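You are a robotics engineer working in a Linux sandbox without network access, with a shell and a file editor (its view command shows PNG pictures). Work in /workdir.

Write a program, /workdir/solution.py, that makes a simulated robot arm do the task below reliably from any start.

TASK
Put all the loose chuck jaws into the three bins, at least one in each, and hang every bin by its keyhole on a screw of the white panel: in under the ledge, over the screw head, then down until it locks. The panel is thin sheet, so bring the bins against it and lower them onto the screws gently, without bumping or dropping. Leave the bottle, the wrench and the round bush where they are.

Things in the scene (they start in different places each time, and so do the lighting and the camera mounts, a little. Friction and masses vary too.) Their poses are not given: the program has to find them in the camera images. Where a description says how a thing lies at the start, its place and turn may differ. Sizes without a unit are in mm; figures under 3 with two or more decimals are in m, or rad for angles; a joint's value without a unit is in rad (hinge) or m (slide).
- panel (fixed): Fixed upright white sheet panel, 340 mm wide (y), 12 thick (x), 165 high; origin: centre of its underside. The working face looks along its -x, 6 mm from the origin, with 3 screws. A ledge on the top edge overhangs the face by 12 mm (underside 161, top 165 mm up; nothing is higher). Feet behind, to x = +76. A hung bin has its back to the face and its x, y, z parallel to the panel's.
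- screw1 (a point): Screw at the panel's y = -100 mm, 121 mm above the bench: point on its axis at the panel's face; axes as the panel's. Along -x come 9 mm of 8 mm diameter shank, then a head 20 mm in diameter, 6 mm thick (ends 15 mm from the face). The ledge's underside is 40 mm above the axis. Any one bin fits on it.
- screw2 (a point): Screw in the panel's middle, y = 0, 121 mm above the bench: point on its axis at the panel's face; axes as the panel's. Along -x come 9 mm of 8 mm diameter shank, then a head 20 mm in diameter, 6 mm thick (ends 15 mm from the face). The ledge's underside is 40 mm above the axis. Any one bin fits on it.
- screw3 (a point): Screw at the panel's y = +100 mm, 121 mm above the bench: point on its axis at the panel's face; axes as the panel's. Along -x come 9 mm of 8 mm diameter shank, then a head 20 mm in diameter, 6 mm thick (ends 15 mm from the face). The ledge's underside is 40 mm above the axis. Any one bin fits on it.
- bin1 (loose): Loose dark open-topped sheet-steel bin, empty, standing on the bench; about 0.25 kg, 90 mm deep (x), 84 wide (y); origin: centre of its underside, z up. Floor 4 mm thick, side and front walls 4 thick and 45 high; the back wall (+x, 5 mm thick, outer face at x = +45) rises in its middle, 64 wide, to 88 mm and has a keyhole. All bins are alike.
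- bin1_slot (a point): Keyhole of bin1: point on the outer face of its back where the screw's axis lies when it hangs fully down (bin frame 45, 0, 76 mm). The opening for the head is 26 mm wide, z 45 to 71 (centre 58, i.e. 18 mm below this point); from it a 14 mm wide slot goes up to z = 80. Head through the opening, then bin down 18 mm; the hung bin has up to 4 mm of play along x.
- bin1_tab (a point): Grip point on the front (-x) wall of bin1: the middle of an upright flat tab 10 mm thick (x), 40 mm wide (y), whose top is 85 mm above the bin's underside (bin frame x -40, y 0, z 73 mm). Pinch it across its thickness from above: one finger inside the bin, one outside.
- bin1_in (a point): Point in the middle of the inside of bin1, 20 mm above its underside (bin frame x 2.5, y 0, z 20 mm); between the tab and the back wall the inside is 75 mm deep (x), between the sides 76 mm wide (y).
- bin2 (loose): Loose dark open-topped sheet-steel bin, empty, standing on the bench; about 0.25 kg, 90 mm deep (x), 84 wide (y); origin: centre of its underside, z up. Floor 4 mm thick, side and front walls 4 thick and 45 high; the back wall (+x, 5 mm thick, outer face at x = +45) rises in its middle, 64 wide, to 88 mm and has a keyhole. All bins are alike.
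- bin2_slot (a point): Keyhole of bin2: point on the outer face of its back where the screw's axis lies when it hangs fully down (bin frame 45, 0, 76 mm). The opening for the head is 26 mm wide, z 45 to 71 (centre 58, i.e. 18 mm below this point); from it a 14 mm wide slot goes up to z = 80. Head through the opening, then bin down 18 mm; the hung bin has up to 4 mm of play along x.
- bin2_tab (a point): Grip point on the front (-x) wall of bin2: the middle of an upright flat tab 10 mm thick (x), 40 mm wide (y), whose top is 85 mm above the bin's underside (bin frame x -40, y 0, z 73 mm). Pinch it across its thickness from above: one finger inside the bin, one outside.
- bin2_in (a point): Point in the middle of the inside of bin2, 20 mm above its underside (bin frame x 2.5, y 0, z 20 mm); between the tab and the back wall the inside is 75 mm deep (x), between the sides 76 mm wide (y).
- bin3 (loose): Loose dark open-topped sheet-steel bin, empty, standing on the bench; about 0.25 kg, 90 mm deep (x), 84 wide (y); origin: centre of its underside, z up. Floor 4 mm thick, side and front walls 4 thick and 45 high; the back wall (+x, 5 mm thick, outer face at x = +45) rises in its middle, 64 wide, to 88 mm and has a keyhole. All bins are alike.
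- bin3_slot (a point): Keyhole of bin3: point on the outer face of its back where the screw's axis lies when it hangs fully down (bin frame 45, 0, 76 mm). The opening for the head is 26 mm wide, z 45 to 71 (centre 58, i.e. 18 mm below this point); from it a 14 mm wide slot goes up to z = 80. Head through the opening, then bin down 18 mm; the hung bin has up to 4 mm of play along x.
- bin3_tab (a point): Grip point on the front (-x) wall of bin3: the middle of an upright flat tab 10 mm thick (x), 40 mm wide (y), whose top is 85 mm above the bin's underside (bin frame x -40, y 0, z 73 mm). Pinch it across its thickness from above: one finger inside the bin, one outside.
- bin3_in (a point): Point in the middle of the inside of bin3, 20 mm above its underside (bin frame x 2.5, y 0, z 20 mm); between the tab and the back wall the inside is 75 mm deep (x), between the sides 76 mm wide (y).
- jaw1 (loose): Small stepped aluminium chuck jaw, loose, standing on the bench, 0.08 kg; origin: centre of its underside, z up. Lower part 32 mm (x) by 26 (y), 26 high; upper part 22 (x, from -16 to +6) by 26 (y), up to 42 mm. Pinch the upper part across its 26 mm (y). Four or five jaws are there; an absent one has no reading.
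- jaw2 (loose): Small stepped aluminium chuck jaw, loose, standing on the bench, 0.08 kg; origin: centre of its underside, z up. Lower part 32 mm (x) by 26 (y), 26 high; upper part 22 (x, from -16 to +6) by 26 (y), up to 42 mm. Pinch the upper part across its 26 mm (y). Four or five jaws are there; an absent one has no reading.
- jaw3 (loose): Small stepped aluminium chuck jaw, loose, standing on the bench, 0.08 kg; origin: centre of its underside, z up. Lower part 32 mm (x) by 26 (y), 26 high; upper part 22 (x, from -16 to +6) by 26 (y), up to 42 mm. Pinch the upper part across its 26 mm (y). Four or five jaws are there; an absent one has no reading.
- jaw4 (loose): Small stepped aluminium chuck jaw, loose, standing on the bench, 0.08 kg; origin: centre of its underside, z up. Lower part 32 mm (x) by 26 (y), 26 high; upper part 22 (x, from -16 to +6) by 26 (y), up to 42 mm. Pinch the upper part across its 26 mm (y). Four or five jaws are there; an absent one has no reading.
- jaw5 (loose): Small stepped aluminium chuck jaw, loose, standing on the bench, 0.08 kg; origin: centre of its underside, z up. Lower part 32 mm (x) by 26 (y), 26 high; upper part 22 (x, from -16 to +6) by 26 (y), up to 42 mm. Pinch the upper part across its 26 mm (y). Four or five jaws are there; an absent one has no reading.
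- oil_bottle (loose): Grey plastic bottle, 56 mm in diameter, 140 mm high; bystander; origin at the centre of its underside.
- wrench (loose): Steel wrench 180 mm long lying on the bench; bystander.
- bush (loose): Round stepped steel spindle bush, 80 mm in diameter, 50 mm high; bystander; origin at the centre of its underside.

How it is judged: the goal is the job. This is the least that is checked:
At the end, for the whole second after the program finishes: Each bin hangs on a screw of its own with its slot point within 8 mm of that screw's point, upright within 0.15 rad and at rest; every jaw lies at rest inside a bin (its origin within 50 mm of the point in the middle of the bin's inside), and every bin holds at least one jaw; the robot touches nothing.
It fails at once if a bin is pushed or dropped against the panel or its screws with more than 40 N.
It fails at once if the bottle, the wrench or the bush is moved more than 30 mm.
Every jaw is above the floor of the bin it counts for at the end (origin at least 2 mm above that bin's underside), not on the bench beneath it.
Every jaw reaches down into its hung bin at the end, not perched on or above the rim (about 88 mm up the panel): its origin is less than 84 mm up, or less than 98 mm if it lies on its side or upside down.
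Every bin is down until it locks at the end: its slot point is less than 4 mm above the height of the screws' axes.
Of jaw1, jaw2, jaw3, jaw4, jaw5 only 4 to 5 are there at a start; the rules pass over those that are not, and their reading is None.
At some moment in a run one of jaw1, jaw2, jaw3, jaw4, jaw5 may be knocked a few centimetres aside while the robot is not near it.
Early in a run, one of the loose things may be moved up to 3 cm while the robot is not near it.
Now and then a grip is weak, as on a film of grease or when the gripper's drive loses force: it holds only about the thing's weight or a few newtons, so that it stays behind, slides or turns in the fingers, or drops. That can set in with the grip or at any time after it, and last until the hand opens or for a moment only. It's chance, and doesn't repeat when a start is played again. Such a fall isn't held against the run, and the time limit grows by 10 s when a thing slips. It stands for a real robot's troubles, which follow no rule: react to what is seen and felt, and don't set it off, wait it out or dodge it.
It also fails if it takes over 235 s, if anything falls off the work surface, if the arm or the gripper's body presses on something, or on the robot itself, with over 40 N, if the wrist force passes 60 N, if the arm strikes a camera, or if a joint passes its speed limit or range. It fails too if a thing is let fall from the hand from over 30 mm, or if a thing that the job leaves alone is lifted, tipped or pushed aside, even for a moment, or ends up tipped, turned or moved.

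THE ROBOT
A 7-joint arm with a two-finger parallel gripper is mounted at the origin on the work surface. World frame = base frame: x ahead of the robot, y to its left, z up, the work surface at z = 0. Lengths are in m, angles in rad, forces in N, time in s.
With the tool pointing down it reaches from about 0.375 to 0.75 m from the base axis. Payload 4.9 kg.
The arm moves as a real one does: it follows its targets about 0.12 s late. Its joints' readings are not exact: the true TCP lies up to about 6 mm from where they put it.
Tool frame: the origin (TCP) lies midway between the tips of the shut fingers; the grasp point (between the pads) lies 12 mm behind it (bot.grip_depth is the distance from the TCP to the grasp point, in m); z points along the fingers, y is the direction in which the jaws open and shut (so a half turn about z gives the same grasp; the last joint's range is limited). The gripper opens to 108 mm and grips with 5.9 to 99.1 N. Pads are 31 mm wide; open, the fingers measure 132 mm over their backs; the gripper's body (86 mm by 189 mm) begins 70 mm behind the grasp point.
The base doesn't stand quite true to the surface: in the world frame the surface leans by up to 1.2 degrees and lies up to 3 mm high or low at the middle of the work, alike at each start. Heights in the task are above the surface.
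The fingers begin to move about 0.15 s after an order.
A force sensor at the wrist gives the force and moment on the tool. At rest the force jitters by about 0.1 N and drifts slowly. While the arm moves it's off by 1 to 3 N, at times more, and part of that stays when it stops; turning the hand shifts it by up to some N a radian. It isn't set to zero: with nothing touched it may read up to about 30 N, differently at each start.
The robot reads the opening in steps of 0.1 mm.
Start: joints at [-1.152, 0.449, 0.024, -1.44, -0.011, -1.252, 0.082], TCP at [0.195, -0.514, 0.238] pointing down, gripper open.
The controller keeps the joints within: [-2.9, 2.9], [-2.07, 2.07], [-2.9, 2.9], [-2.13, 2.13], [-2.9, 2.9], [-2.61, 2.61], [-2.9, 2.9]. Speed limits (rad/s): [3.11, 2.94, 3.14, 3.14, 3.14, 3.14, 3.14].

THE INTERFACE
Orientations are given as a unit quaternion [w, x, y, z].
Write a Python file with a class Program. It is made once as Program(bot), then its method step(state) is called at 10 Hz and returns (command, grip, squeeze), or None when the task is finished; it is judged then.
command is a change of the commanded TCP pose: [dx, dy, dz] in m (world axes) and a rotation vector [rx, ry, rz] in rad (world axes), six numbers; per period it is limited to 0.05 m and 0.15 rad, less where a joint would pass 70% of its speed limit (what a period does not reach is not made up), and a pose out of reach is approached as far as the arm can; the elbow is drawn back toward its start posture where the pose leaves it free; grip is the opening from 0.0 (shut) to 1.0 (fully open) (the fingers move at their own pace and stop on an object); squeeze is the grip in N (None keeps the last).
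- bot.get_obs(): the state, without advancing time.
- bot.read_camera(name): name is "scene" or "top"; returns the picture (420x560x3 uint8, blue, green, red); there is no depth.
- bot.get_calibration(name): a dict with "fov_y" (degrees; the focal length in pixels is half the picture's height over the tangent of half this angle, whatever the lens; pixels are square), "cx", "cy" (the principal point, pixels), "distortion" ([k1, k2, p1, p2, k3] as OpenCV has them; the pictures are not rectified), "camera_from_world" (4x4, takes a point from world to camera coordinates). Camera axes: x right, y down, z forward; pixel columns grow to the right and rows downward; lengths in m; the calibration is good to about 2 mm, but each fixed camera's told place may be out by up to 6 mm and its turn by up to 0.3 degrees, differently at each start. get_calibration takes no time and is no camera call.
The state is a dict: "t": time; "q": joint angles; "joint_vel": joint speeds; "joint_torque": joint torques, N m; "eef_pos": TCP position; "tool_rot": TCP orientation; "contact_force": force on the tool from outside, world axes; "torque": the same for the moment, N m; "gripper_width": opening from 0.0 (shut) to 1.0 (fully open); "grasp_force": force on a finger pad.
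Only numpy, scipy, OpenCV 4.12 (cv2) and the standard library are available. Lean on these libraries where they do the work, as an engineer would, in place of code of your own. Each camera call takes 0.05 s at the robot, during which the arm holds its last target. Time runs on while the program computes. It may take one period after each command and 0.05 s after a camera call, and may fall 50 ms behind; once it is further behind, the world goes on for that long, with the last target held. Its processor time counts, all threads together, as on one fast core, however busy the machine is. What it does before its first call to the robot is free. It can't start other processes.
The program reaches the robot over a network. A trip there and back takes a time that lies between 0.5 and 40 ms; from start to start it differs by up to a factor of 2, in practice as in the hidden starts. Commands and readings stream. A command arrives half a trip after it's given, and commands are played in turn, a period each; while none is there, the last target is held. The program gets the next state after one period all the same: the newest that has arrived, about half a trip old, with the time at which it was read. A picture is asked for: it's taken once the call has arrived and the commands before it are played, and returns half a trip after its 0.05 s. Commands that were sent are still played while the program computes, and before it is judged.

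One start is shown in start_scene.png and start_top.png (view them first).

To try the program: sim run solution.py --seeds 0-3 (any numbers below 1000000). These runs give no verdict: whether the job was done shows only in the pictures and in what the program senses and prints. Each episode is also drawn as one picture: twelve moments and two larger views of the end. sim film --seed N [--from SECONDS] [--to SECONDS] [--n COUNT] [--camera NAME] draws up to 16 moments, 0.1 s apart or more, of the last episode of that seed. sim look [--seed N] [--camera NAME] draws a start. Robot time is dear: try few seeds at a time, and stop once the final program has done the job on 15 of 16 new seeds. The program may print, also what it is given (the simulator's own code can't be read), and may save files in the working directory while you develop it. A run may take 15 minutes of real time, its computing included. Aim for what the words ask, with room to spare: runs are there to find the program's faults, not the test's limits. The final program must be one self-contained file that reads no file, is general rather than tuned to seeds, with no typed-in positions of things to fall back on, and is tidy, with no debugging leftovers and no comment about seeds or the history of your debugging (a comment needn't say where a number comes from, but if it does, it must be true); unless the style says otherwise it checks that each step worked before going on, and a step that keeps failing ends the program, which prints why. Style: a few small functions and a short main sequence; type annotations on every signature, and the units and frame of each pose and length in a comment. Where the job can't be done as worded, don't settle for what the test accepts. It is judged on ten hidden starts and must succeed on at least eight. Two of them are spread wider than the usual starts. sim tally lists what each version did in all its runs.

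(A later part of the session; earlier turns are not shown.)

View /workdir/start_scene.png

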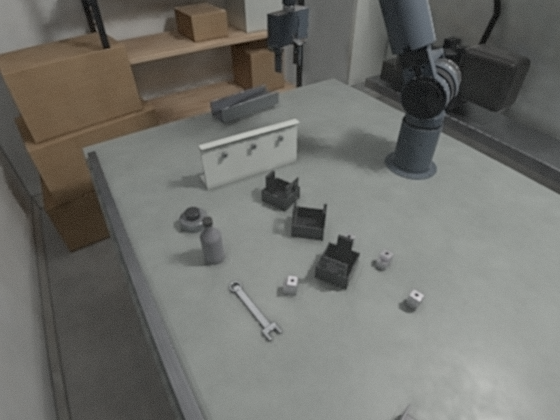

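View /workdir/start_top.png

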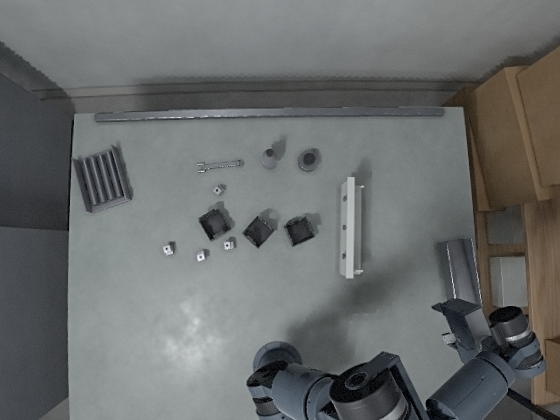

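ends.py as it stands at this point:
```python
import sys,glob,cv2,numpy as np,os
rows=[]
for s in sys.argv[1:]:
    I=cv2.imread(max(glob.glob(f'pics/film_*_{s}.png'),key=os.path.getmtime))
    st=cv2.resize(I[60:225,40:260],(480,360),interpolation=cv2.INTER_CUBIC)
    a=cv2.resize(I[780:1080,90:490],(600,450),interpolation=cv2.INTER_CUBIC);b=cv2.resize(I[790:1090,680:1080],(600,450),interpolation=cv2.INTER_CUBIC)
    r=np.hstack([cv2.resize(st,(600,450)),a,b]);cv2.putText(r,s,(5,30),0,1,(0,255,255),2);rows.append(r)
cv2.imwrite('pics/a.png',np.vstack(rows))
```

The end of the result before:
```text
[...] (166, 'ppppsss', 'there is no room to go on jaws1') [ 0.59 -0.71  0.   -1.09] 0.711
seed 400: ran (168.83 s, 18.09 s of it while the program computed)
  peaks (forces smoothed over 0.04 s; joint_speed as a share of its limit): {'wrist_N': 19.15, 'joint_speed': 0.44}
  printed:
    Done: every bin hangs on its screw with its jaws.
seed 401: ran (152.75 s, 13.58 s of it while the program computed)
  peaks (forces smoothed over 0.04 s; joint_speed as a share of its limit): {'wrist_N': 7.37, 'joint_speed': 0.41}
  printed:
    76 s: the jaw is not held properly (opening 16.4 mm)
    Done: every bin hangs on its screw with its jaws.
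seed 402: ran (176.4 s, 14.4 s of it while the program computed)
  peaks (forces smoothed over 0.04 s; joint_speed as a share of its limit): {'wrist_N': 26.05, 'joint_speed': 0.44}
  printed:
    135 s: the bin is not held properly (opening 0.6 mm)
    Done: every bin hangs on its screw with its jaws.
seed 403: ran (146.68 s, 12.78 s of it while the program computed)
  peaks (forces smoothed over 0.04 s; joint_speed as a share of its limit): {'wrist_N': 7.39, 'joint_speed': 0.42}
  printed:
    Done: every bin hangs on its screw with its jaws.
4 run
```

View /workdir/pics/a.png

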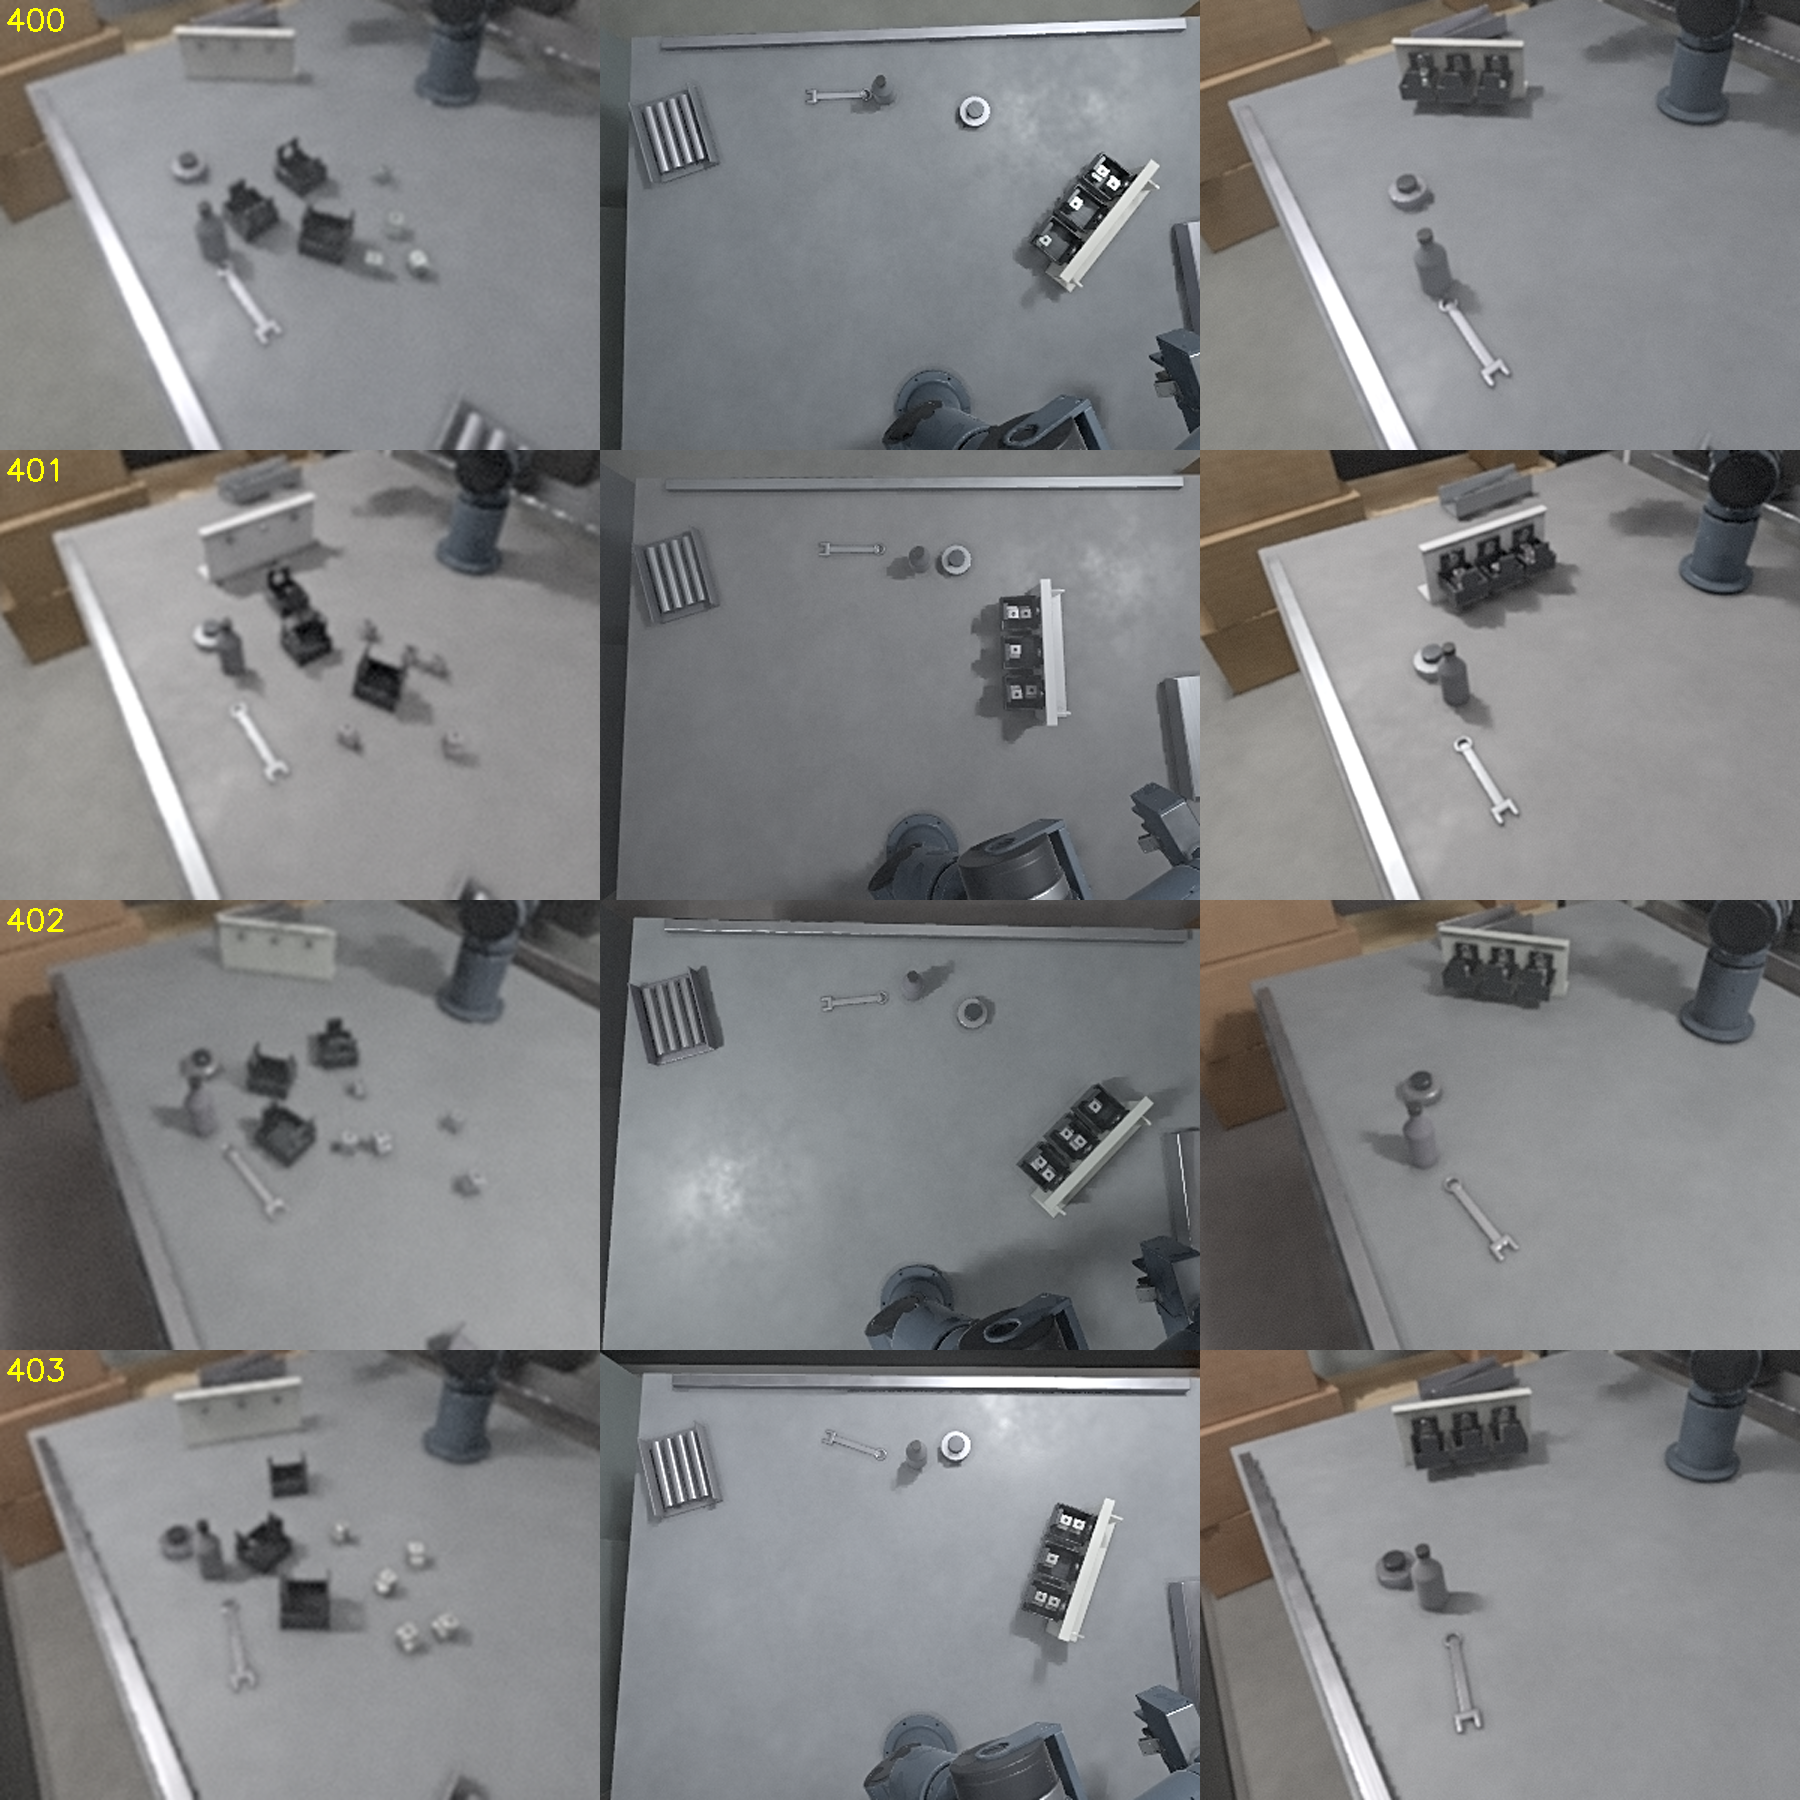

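```bash
cd /workdir; export OMP_NUM_THREADS=1 OPENBLAS_NUM_THREADS=1; sim run solution.py --seeds 404-407 | grep -v drawn; python3 ends.py 404 405 406 407
```

View /workdir/pics/a.png

```text
seed 404: ran (152.85 s, 17.43 s of it while the program computed)
  peaks (forces smoothed over 0.04 s; joint_speed as a share of its limit): {'wrist_N': 7.11, 'joint_speed': 0.44}
  printed:
    18 s: the jaw is not held properly (opening 13.6 mm)
    53 s: the jaw seems to have moved
    Done: every bin hangs on its screw with its jaws.
seed 405: ran (146.32 s, 12.55 s of it while the program computed)
  peaks (forces smoothed over 0.04 s; joint_speed as a share of its limit): {'wrist_N': 6.64, 'joint_speed': 0.4}
  printed:
    Done: every bin hangs on its screw with its jaws.
seed 406: ran (162.37 s, 13.18 s of it while the program computed)
  peaks (forces smoothed over 0.04 s; joint_speed as a share of its limit): {'wrist_N': 19.88, 'joint_speed': 0.4}
  printed:
    137 s: the bin stands the other way round
    Done: every bin hangs on its screw with its jaws.
seed 407: ran (136.62 s, 14.79 s of it while the program computed)
  peaks (forces smoothed over 0.04 s; joint_speed as a share of its limit): {'wrist_N': 6.35, 'joint_speed': 0.39}
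  printed:
    Done: every bin hangs on its screw with its jaws.
4 run
```

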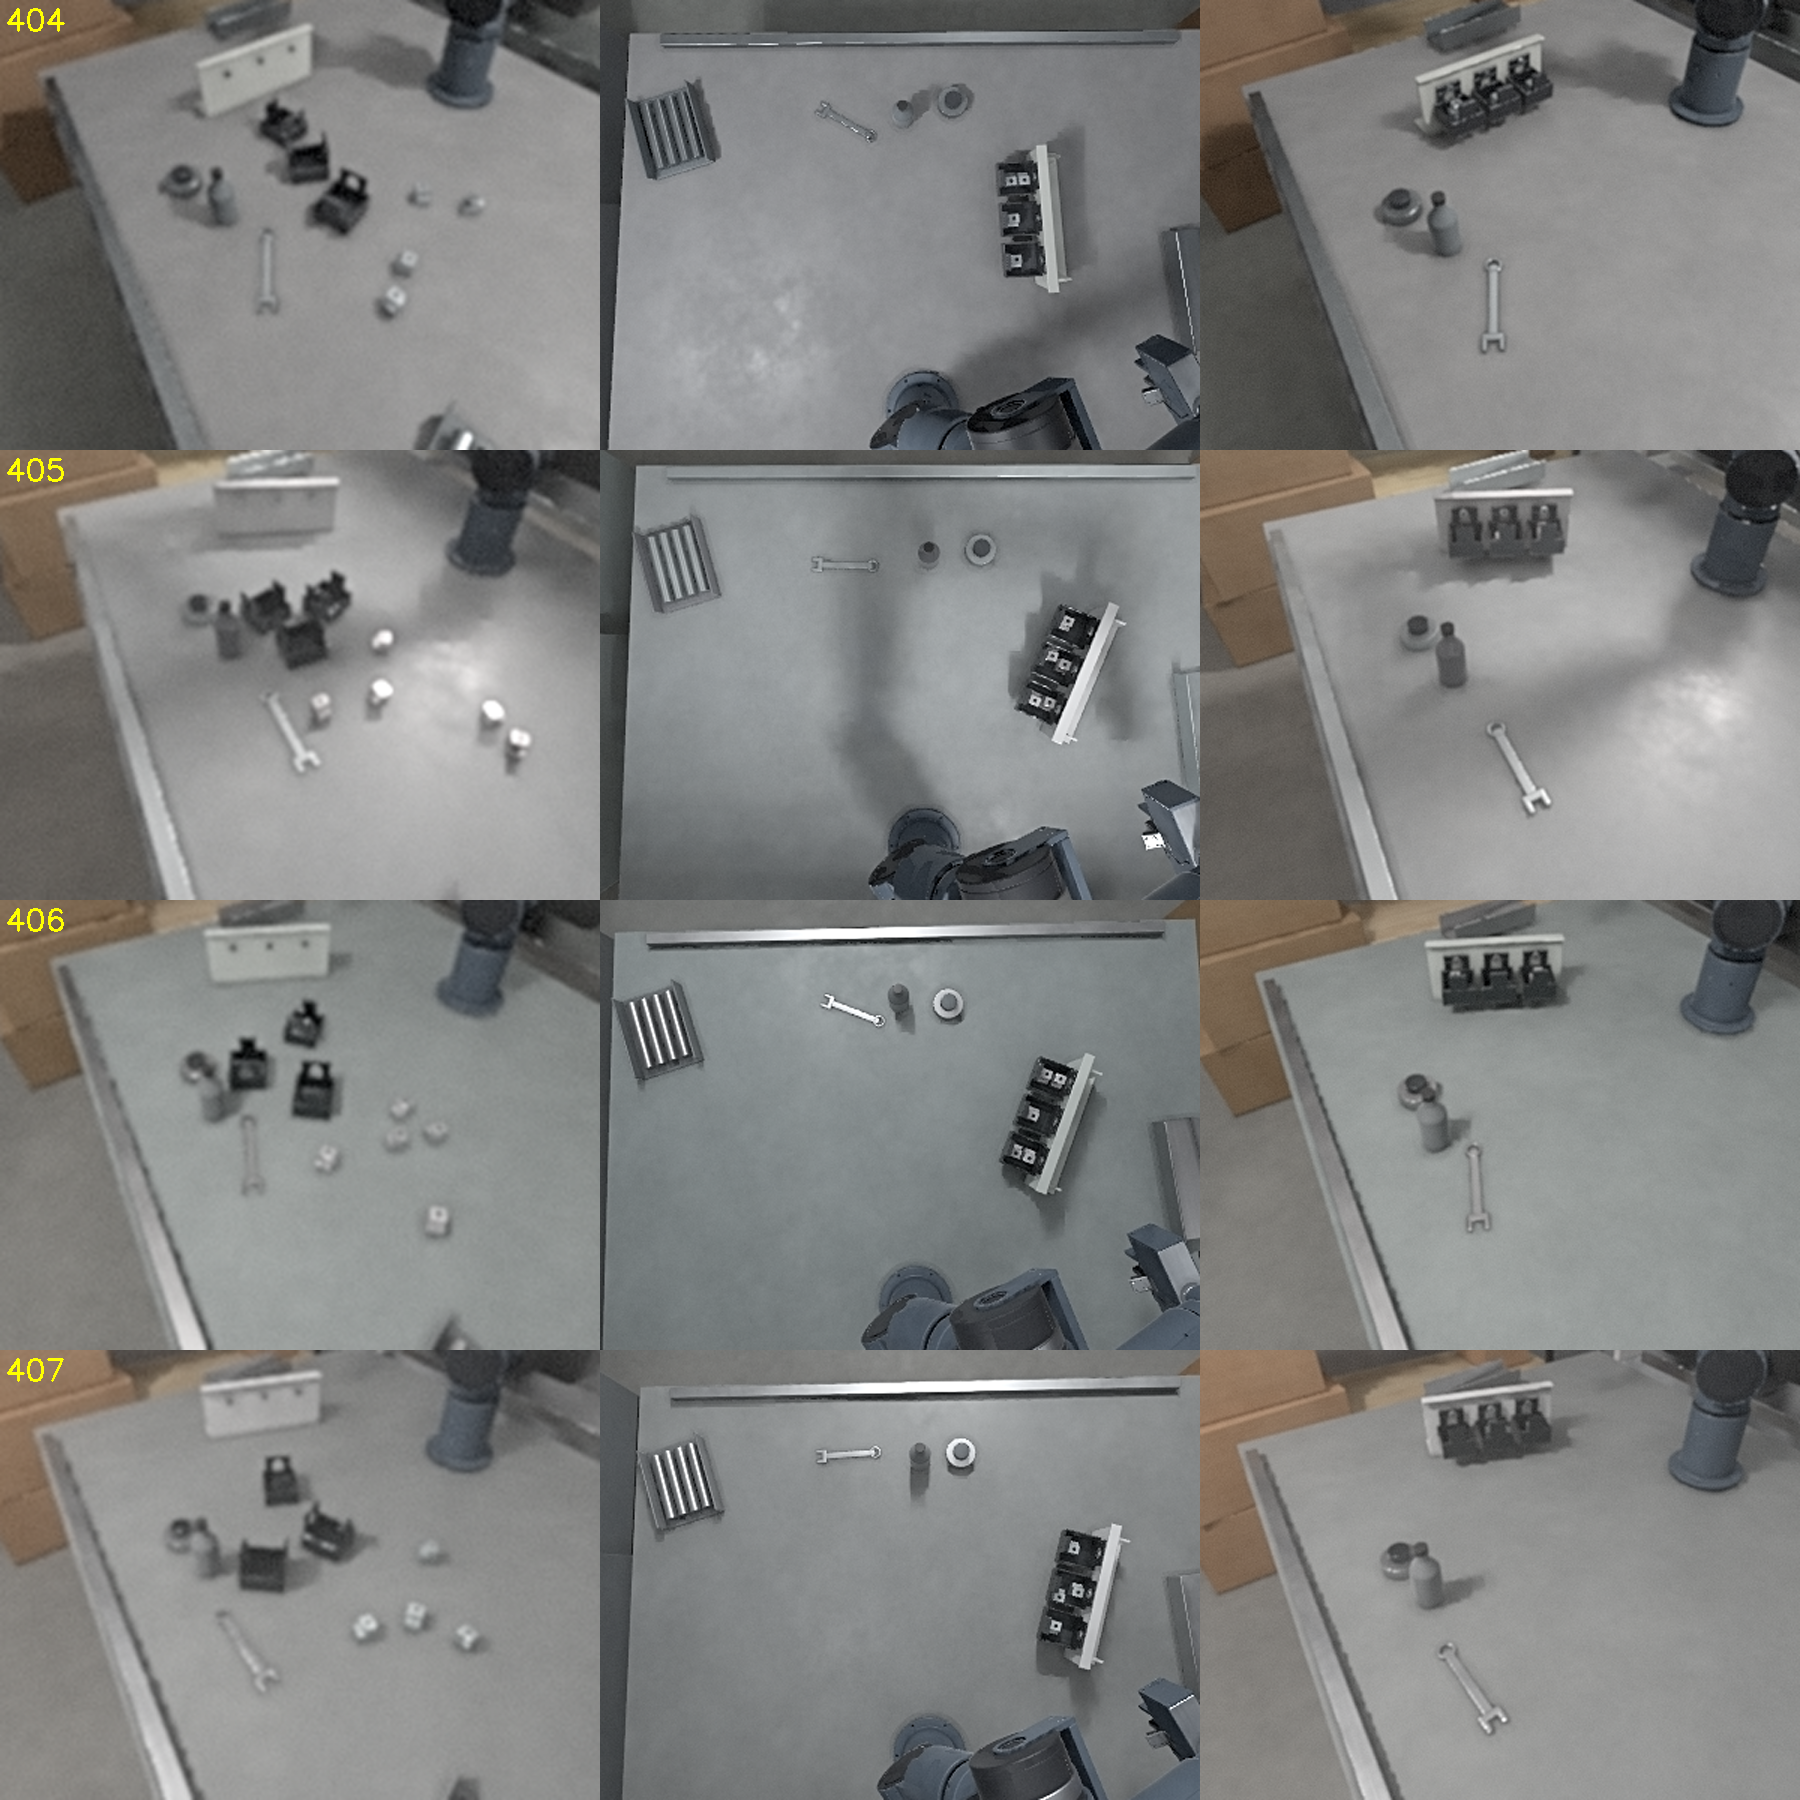

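```bash
cd /workdir; export OMP_NUM_THREADS=1 OPENBLAS_NUM_THREADS=1; sim run solution.py --seeds 408-411 | grep -v drawn; python3 ends.py 408 409 410 411
```

View /workdir/pics/a.png

```text
seed 408: ran (178.72 s, 16.58 s of it while the program computed)
  peaks (forces smoothed over 0.04 s; joint_speed as a share of its limit): {'wrist_N': 33.1, 'joint_speed': 0.38}
  printed:
    30 s: the jaw seems to have moved
    68 s: the jaw is not held properly (opening 14.9 mm)
    Done: every bin hangs on its screw with its jaws.
seed 409: ran (135.67 s, 14.42 s of it while the program computed)
  peaks (forces smoothed over 0.04 s; joint_speed as a share of its limit): {'wrist_N': 6.87, 'joint_speed': 0.42}
  printed:
    Done: every bin hangs on its screw with its jaws.
seed 410: ran (140.26 s, 15.6 s of it while the program computed)
  peaks (forces smoothed over 0.04 s; joint_speed as a share of its limit): {'wrist_N': 6.21, 'joint_speed': 0.37}
  printed:
    60 s: the jaw seems to have moved
    Done: every bin hangs on its screw with its jaws.
seed 411: ran (170.51 s, 18.31 s of it while the program computed)
  peaks (forces smoothed over 0.04 s; joint_speed as a share of its limit): {'wrist_N': 20.77, 'joint_speed': 0.44}
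  printed:
    137 s: the bin stands the other way round
    Done: every bin hangs on its screw with its jaws.
4 run
```

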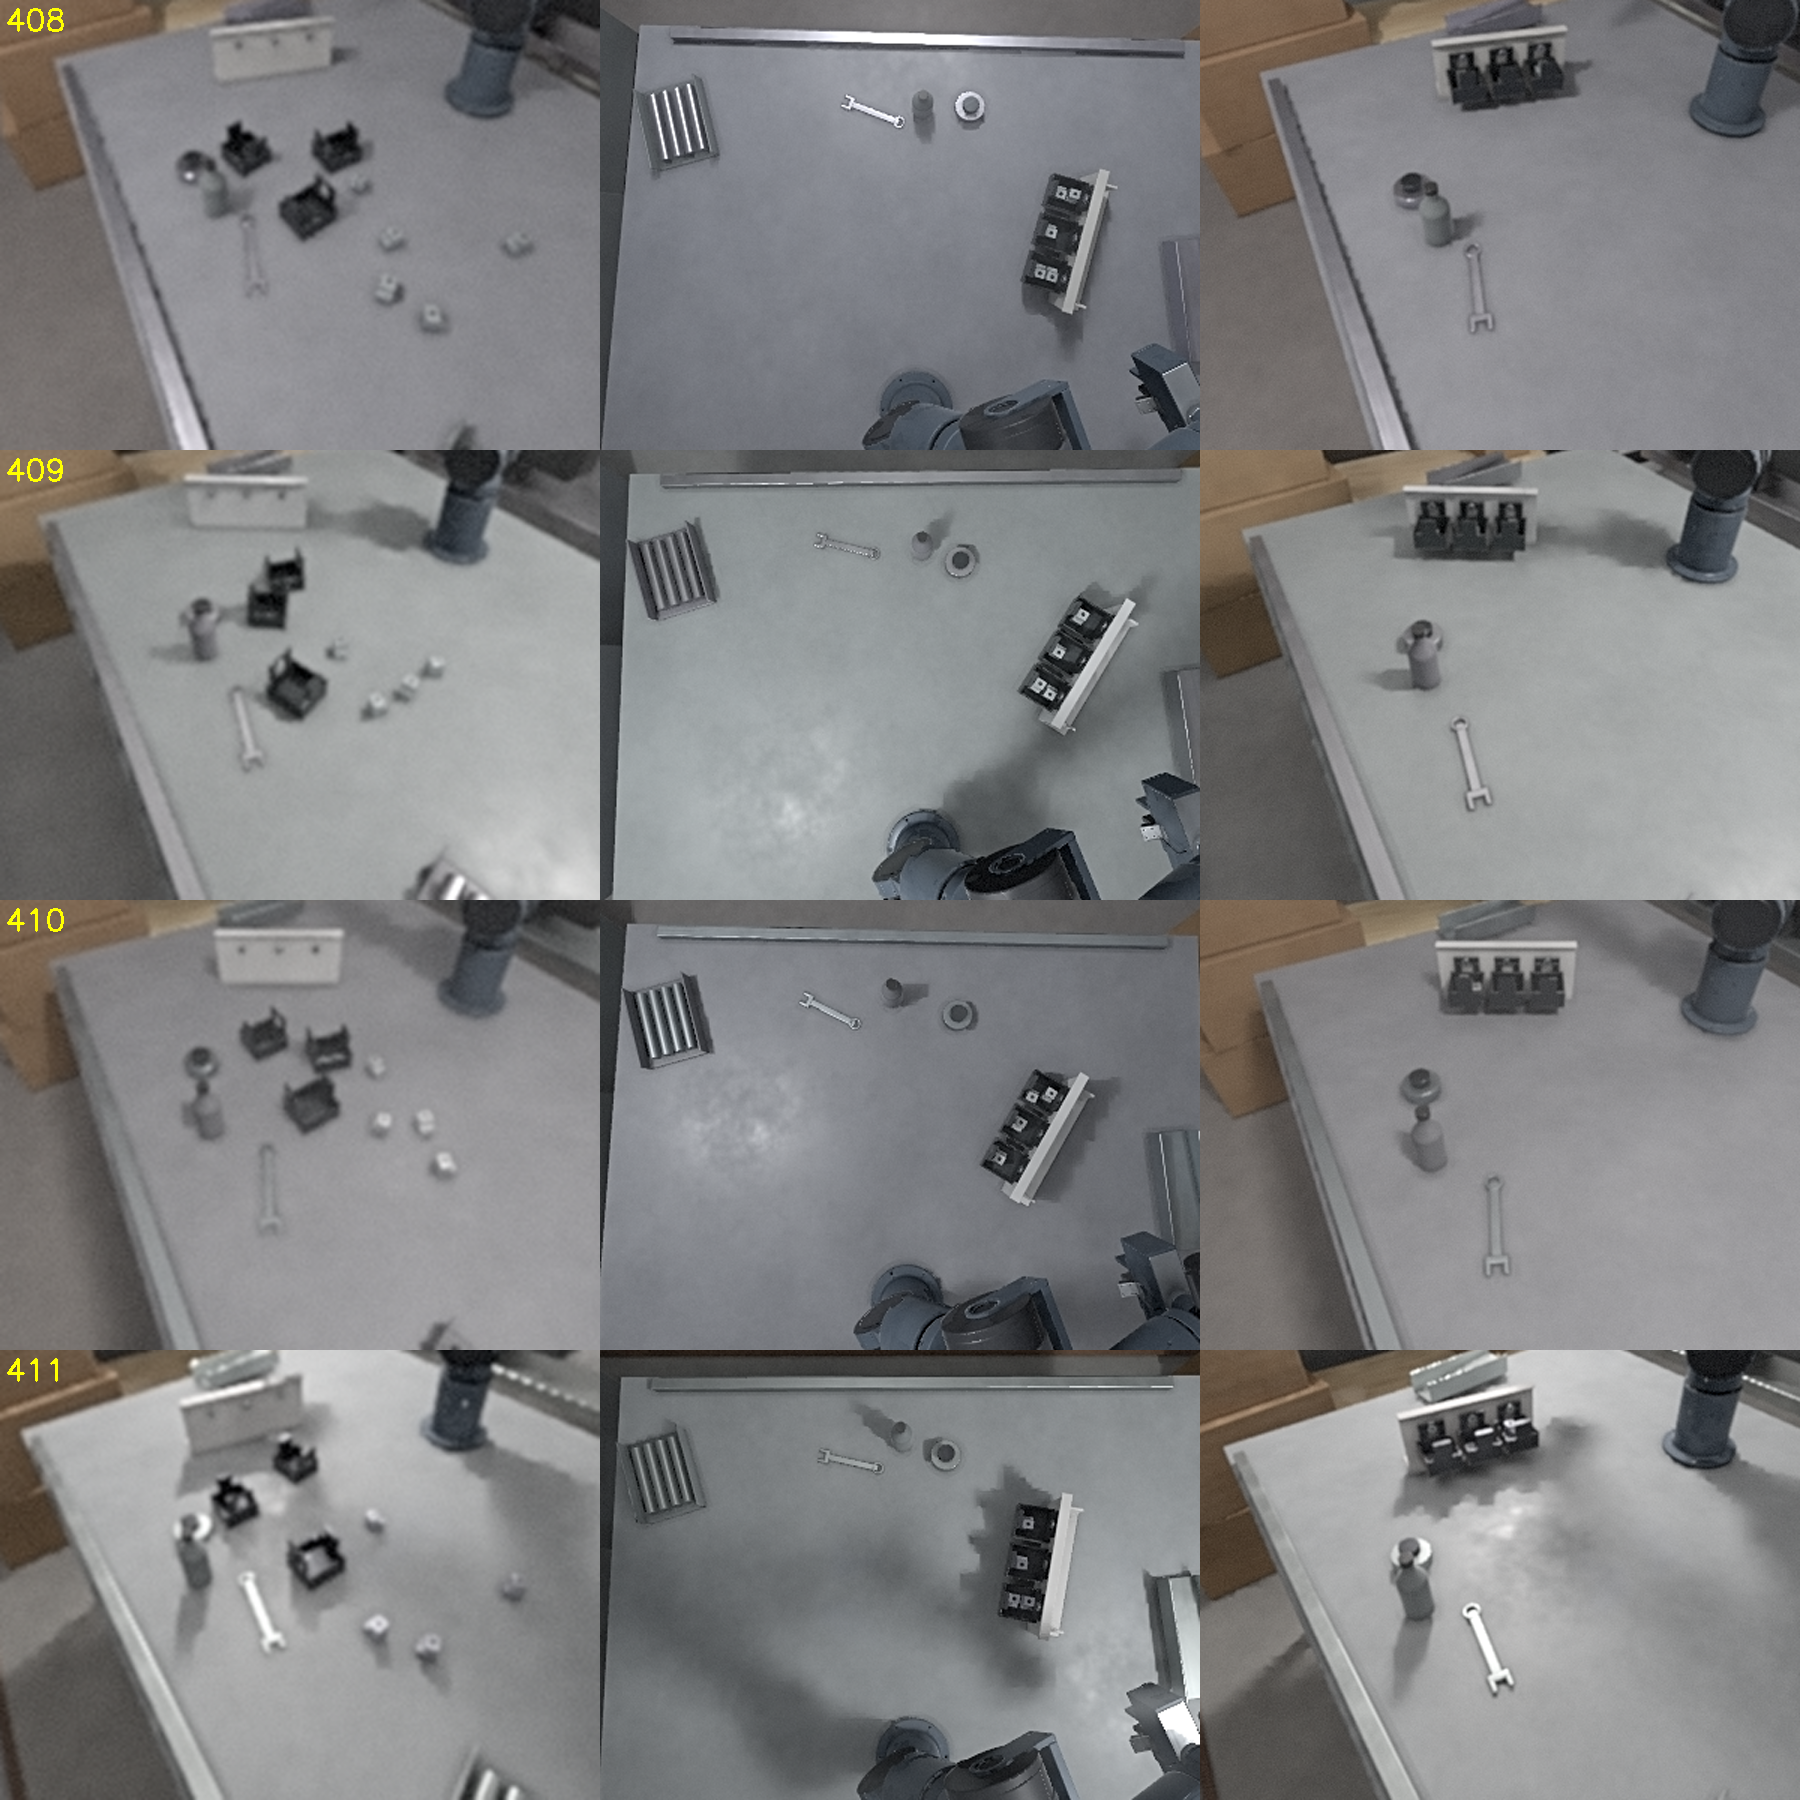

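```bash
cd /workdir; export OMP_NUM_THREADS=1 OPENBLAS_NUM_THREADS=1; sim run solution.py --seeds 412-415 | grep -v drawn; python3 ends.py 412 413 414 415; sim tally | tail -40
```

View /workdir/pics/a.png

```text
seed 412: ran (153.73 s, 16.95 s of it while the program computed)
  peaks (forces smoothed over 0.04 s; joint_speed as a share of its limit): {'wrist_N': 8.4, 'joint_speed': 0.4}
  printed:
    15 s: the jaw seems to have moved
    68 s: the jaw is not held properly (opening 26.3 mm)
    Done: every bin hangs on its screw with its jaws.
seed 413: ran (171.46 s, 14.2 s of it while the program computed)
  peaks (forces smoothed over 0.04 s; joint_speed as a share of its limit): {'wrist_N': 16.0, 'joint_speed': 0.41}
  printed:
    147 s: the bin is not held properly (opening 0.6 mm)
    Done: every bin hangs on its screw with its jaws.
seed 414: ran (169.0 s, 19.29 s of it while the program computed)
  peaks (forces smoothed over 0.04 s; joint_speed as a share of its limit): {'wrist_N': 22.52, 'joint_speed': 0.38}
  printed:
    Done: every bin hangs on its screw with its jaws.
seed 415: ran (156.4 s, 17.0 s of it while the program computed)
  peaks (forces smoothed over 0.04 s; joint_speed as a share of its limit): {'wrist_N': 13.31, 'joint_speed': 0.47}
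  printed:
    80 s: the bin stands the other way round
    109 s: the bin stands the other way round
    Done: every bin hangs on its screw with its jaws.
4 run
versions 1-16: 48 runs
version 17, run_dev.py: 1 runs, on seeds 100; peak wrist force 8 N, highest fall 0 mm, largest shift of a thing to be left alone 0 mm
version 18, solution.py: 4 runs, on seeds 104-107; peak wrist force 20 N, highest fall 0 mm, largest shift of a thing to be left alone 0 mm
version 19, run_dev.py: 1 runs, on seeds 107; peak wrist force 18 N, highest fall 0 mm, largest shift of a thing to be left alone 0 mm
version 20, solution.py: 4 runs, on seeds 200-203; peak wrist force 24 N, highest fall 1 mm, largest shift of a thing to be left alone 0 mm
version 21, run_dev.py: 1 runs, on seeds 201; peak wrist force 9 N, highest fall 1 mm, largest shift of a thing to be left alone 0 mm
version 22, run_dev.py: 1 runs, on seeds 201; peak wrist force 24 N, highest fall 1 mm, largest shift of a thing to be left alone 0 mm
version 23, solution.py: 4 runs, on seeds 300-303; peak wrist force 26 N, highest fall 1 mm, largest shift of a thing to be left alone 0 mm
version 24, run_dev.py: 1 runs, on seeds 300; peak wrist force 14 N, highest fall 0 mm, largest shift of a thing to be left alone 0 mm
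version 25, run_dev.py: 1 runs, on seeds 301; peak wrist force 4 N, highest fall 0 mm, largest shift of a thing to be left alone 0 mm
version 26, probe2.py: 1 runs, on seeds 301; peak wrist force 1 N, highest fall 0 mm, largest shift of a thing to be left alone 0 mm
version 27, run_dev.py: 2 runs, on seeds 300-301; peak wrist force 29 N, highest fall 1 mm, largest shift of a thing to be left alone 0 mm
version 28, solution.py as it stands: 16 runs, on seeds 400-415; peak wrist force 33 N, highest fall 1 mm, largest shift of a thing to be left alone 0 mm
```

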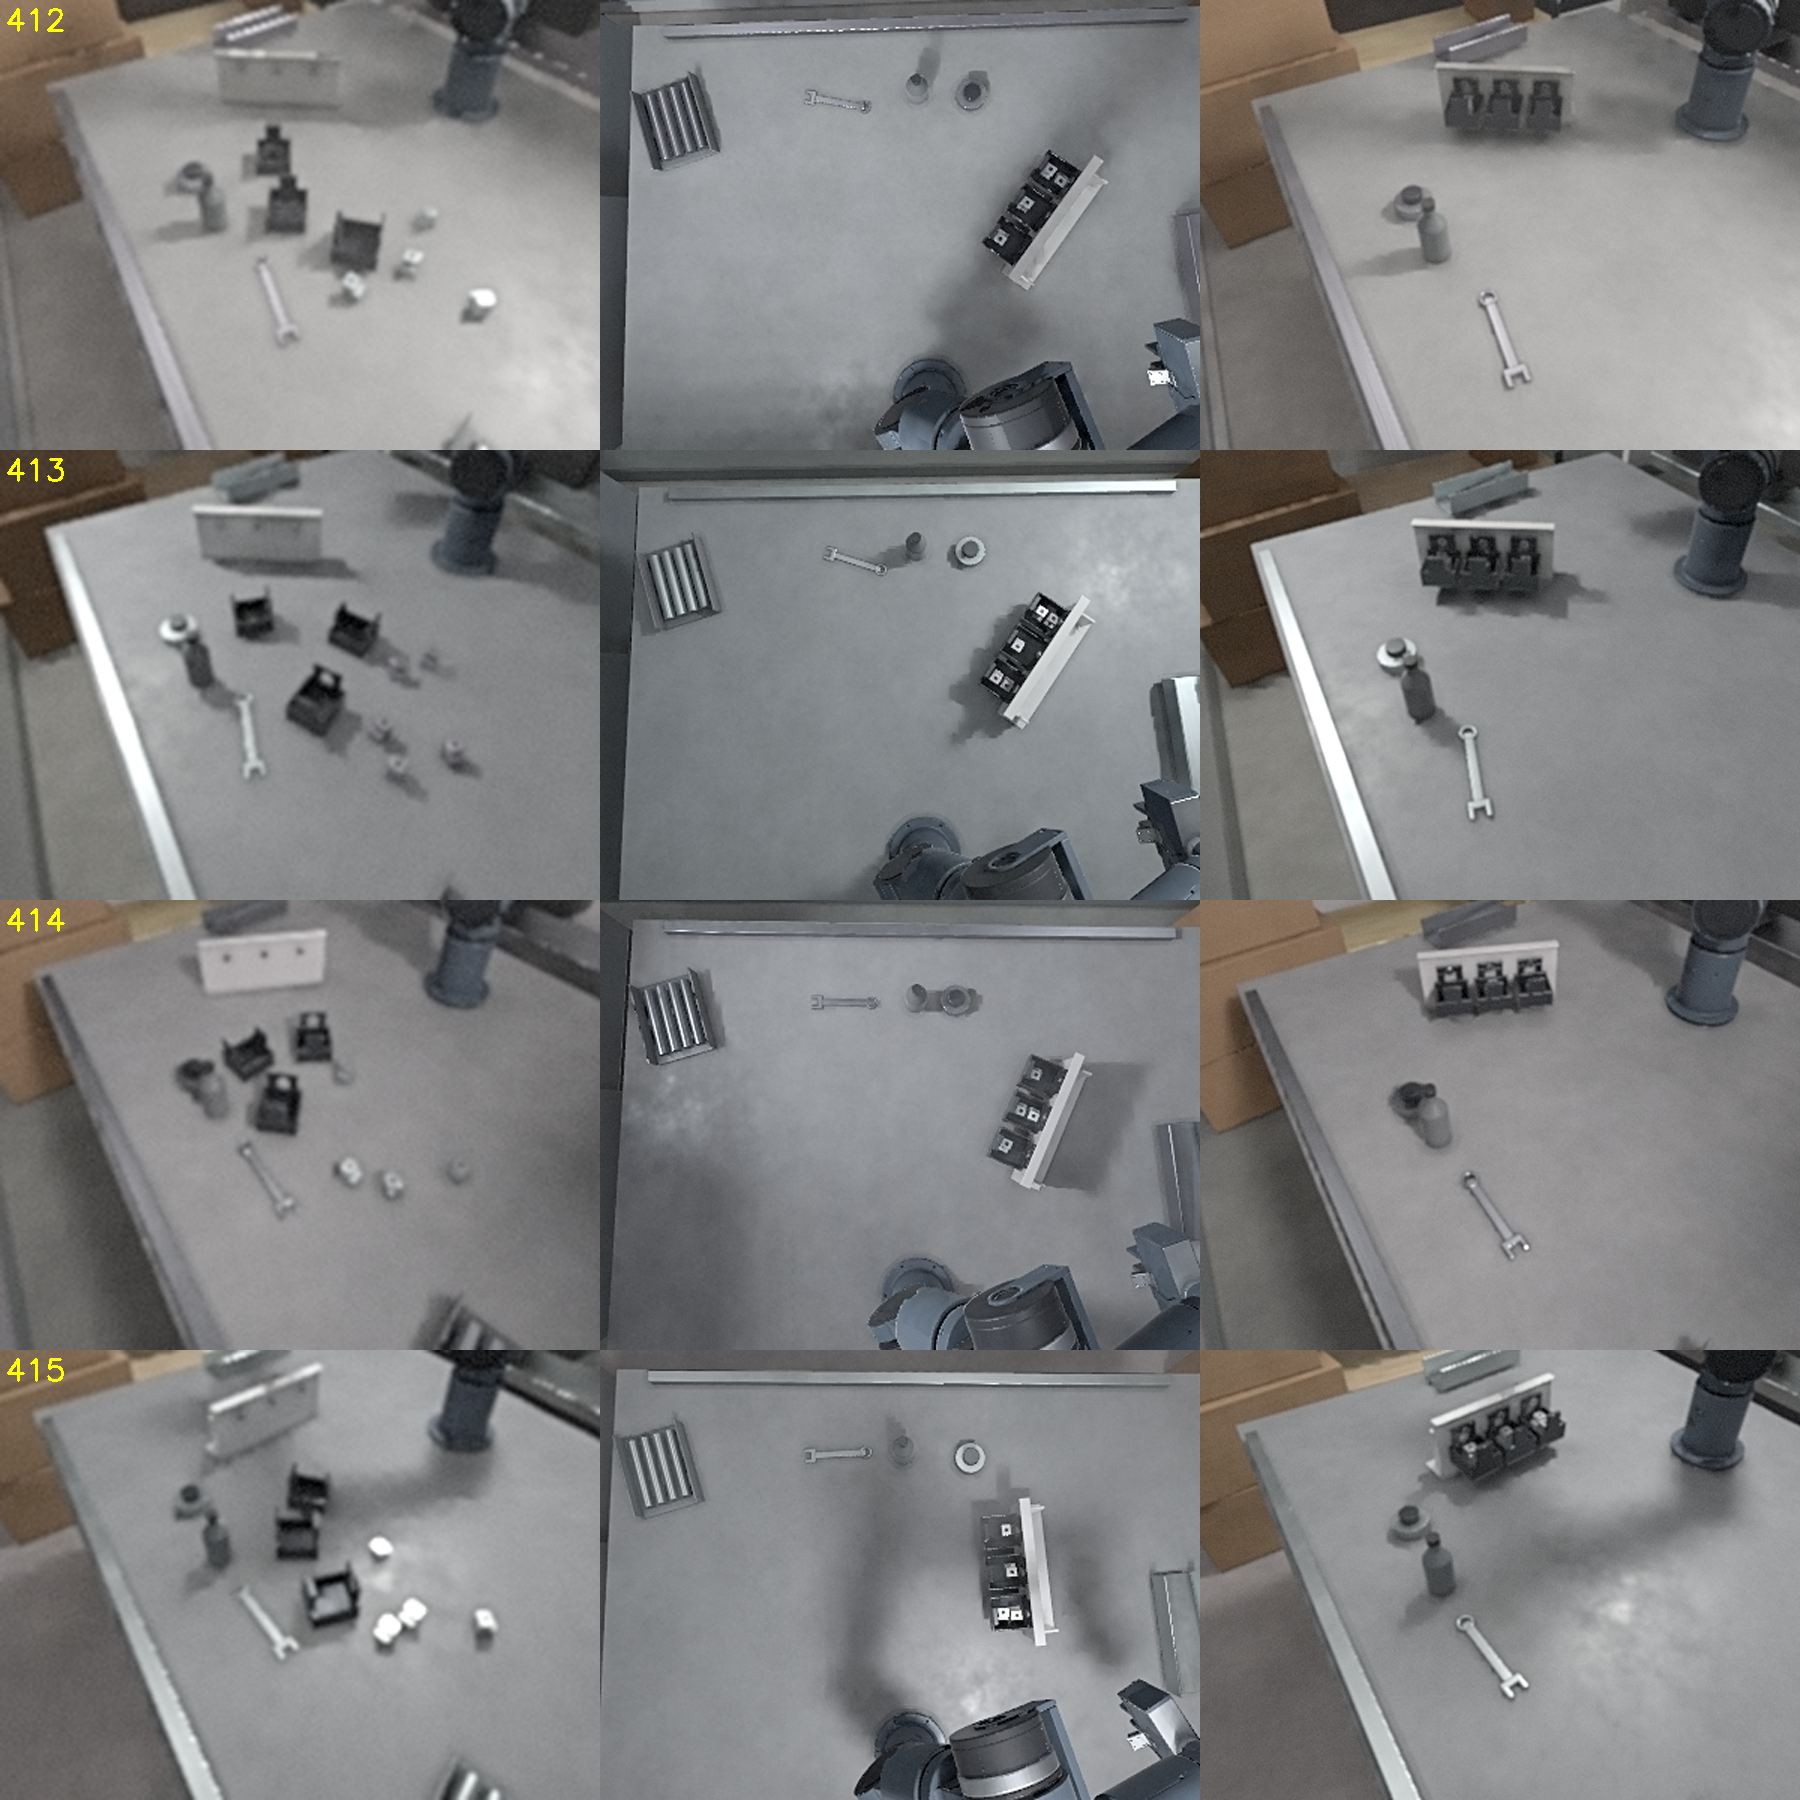

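```bash
cd /workdir; grep -nE '#D|seed|open\(|pickle|print' solution.py; wc -l solution.py; python3 -c "
import ast
t=ast.parse(open('solution.py').read())
print([f.name for f in ast.walk(t) if isinstance(f,ast.FunctionDef) and (f.returns is None or any(a.annotation is None and a.arg!='self' for a in f.args.args))])"
```

```text
1292:            print(f"{arm.state['t']:.0f} s: {setback}")
1314:            print("Done: every bin hangs on its screw with its jaws.")
1316:            print(f"Stopped: {reason}")
1317 solution.py
[]
```

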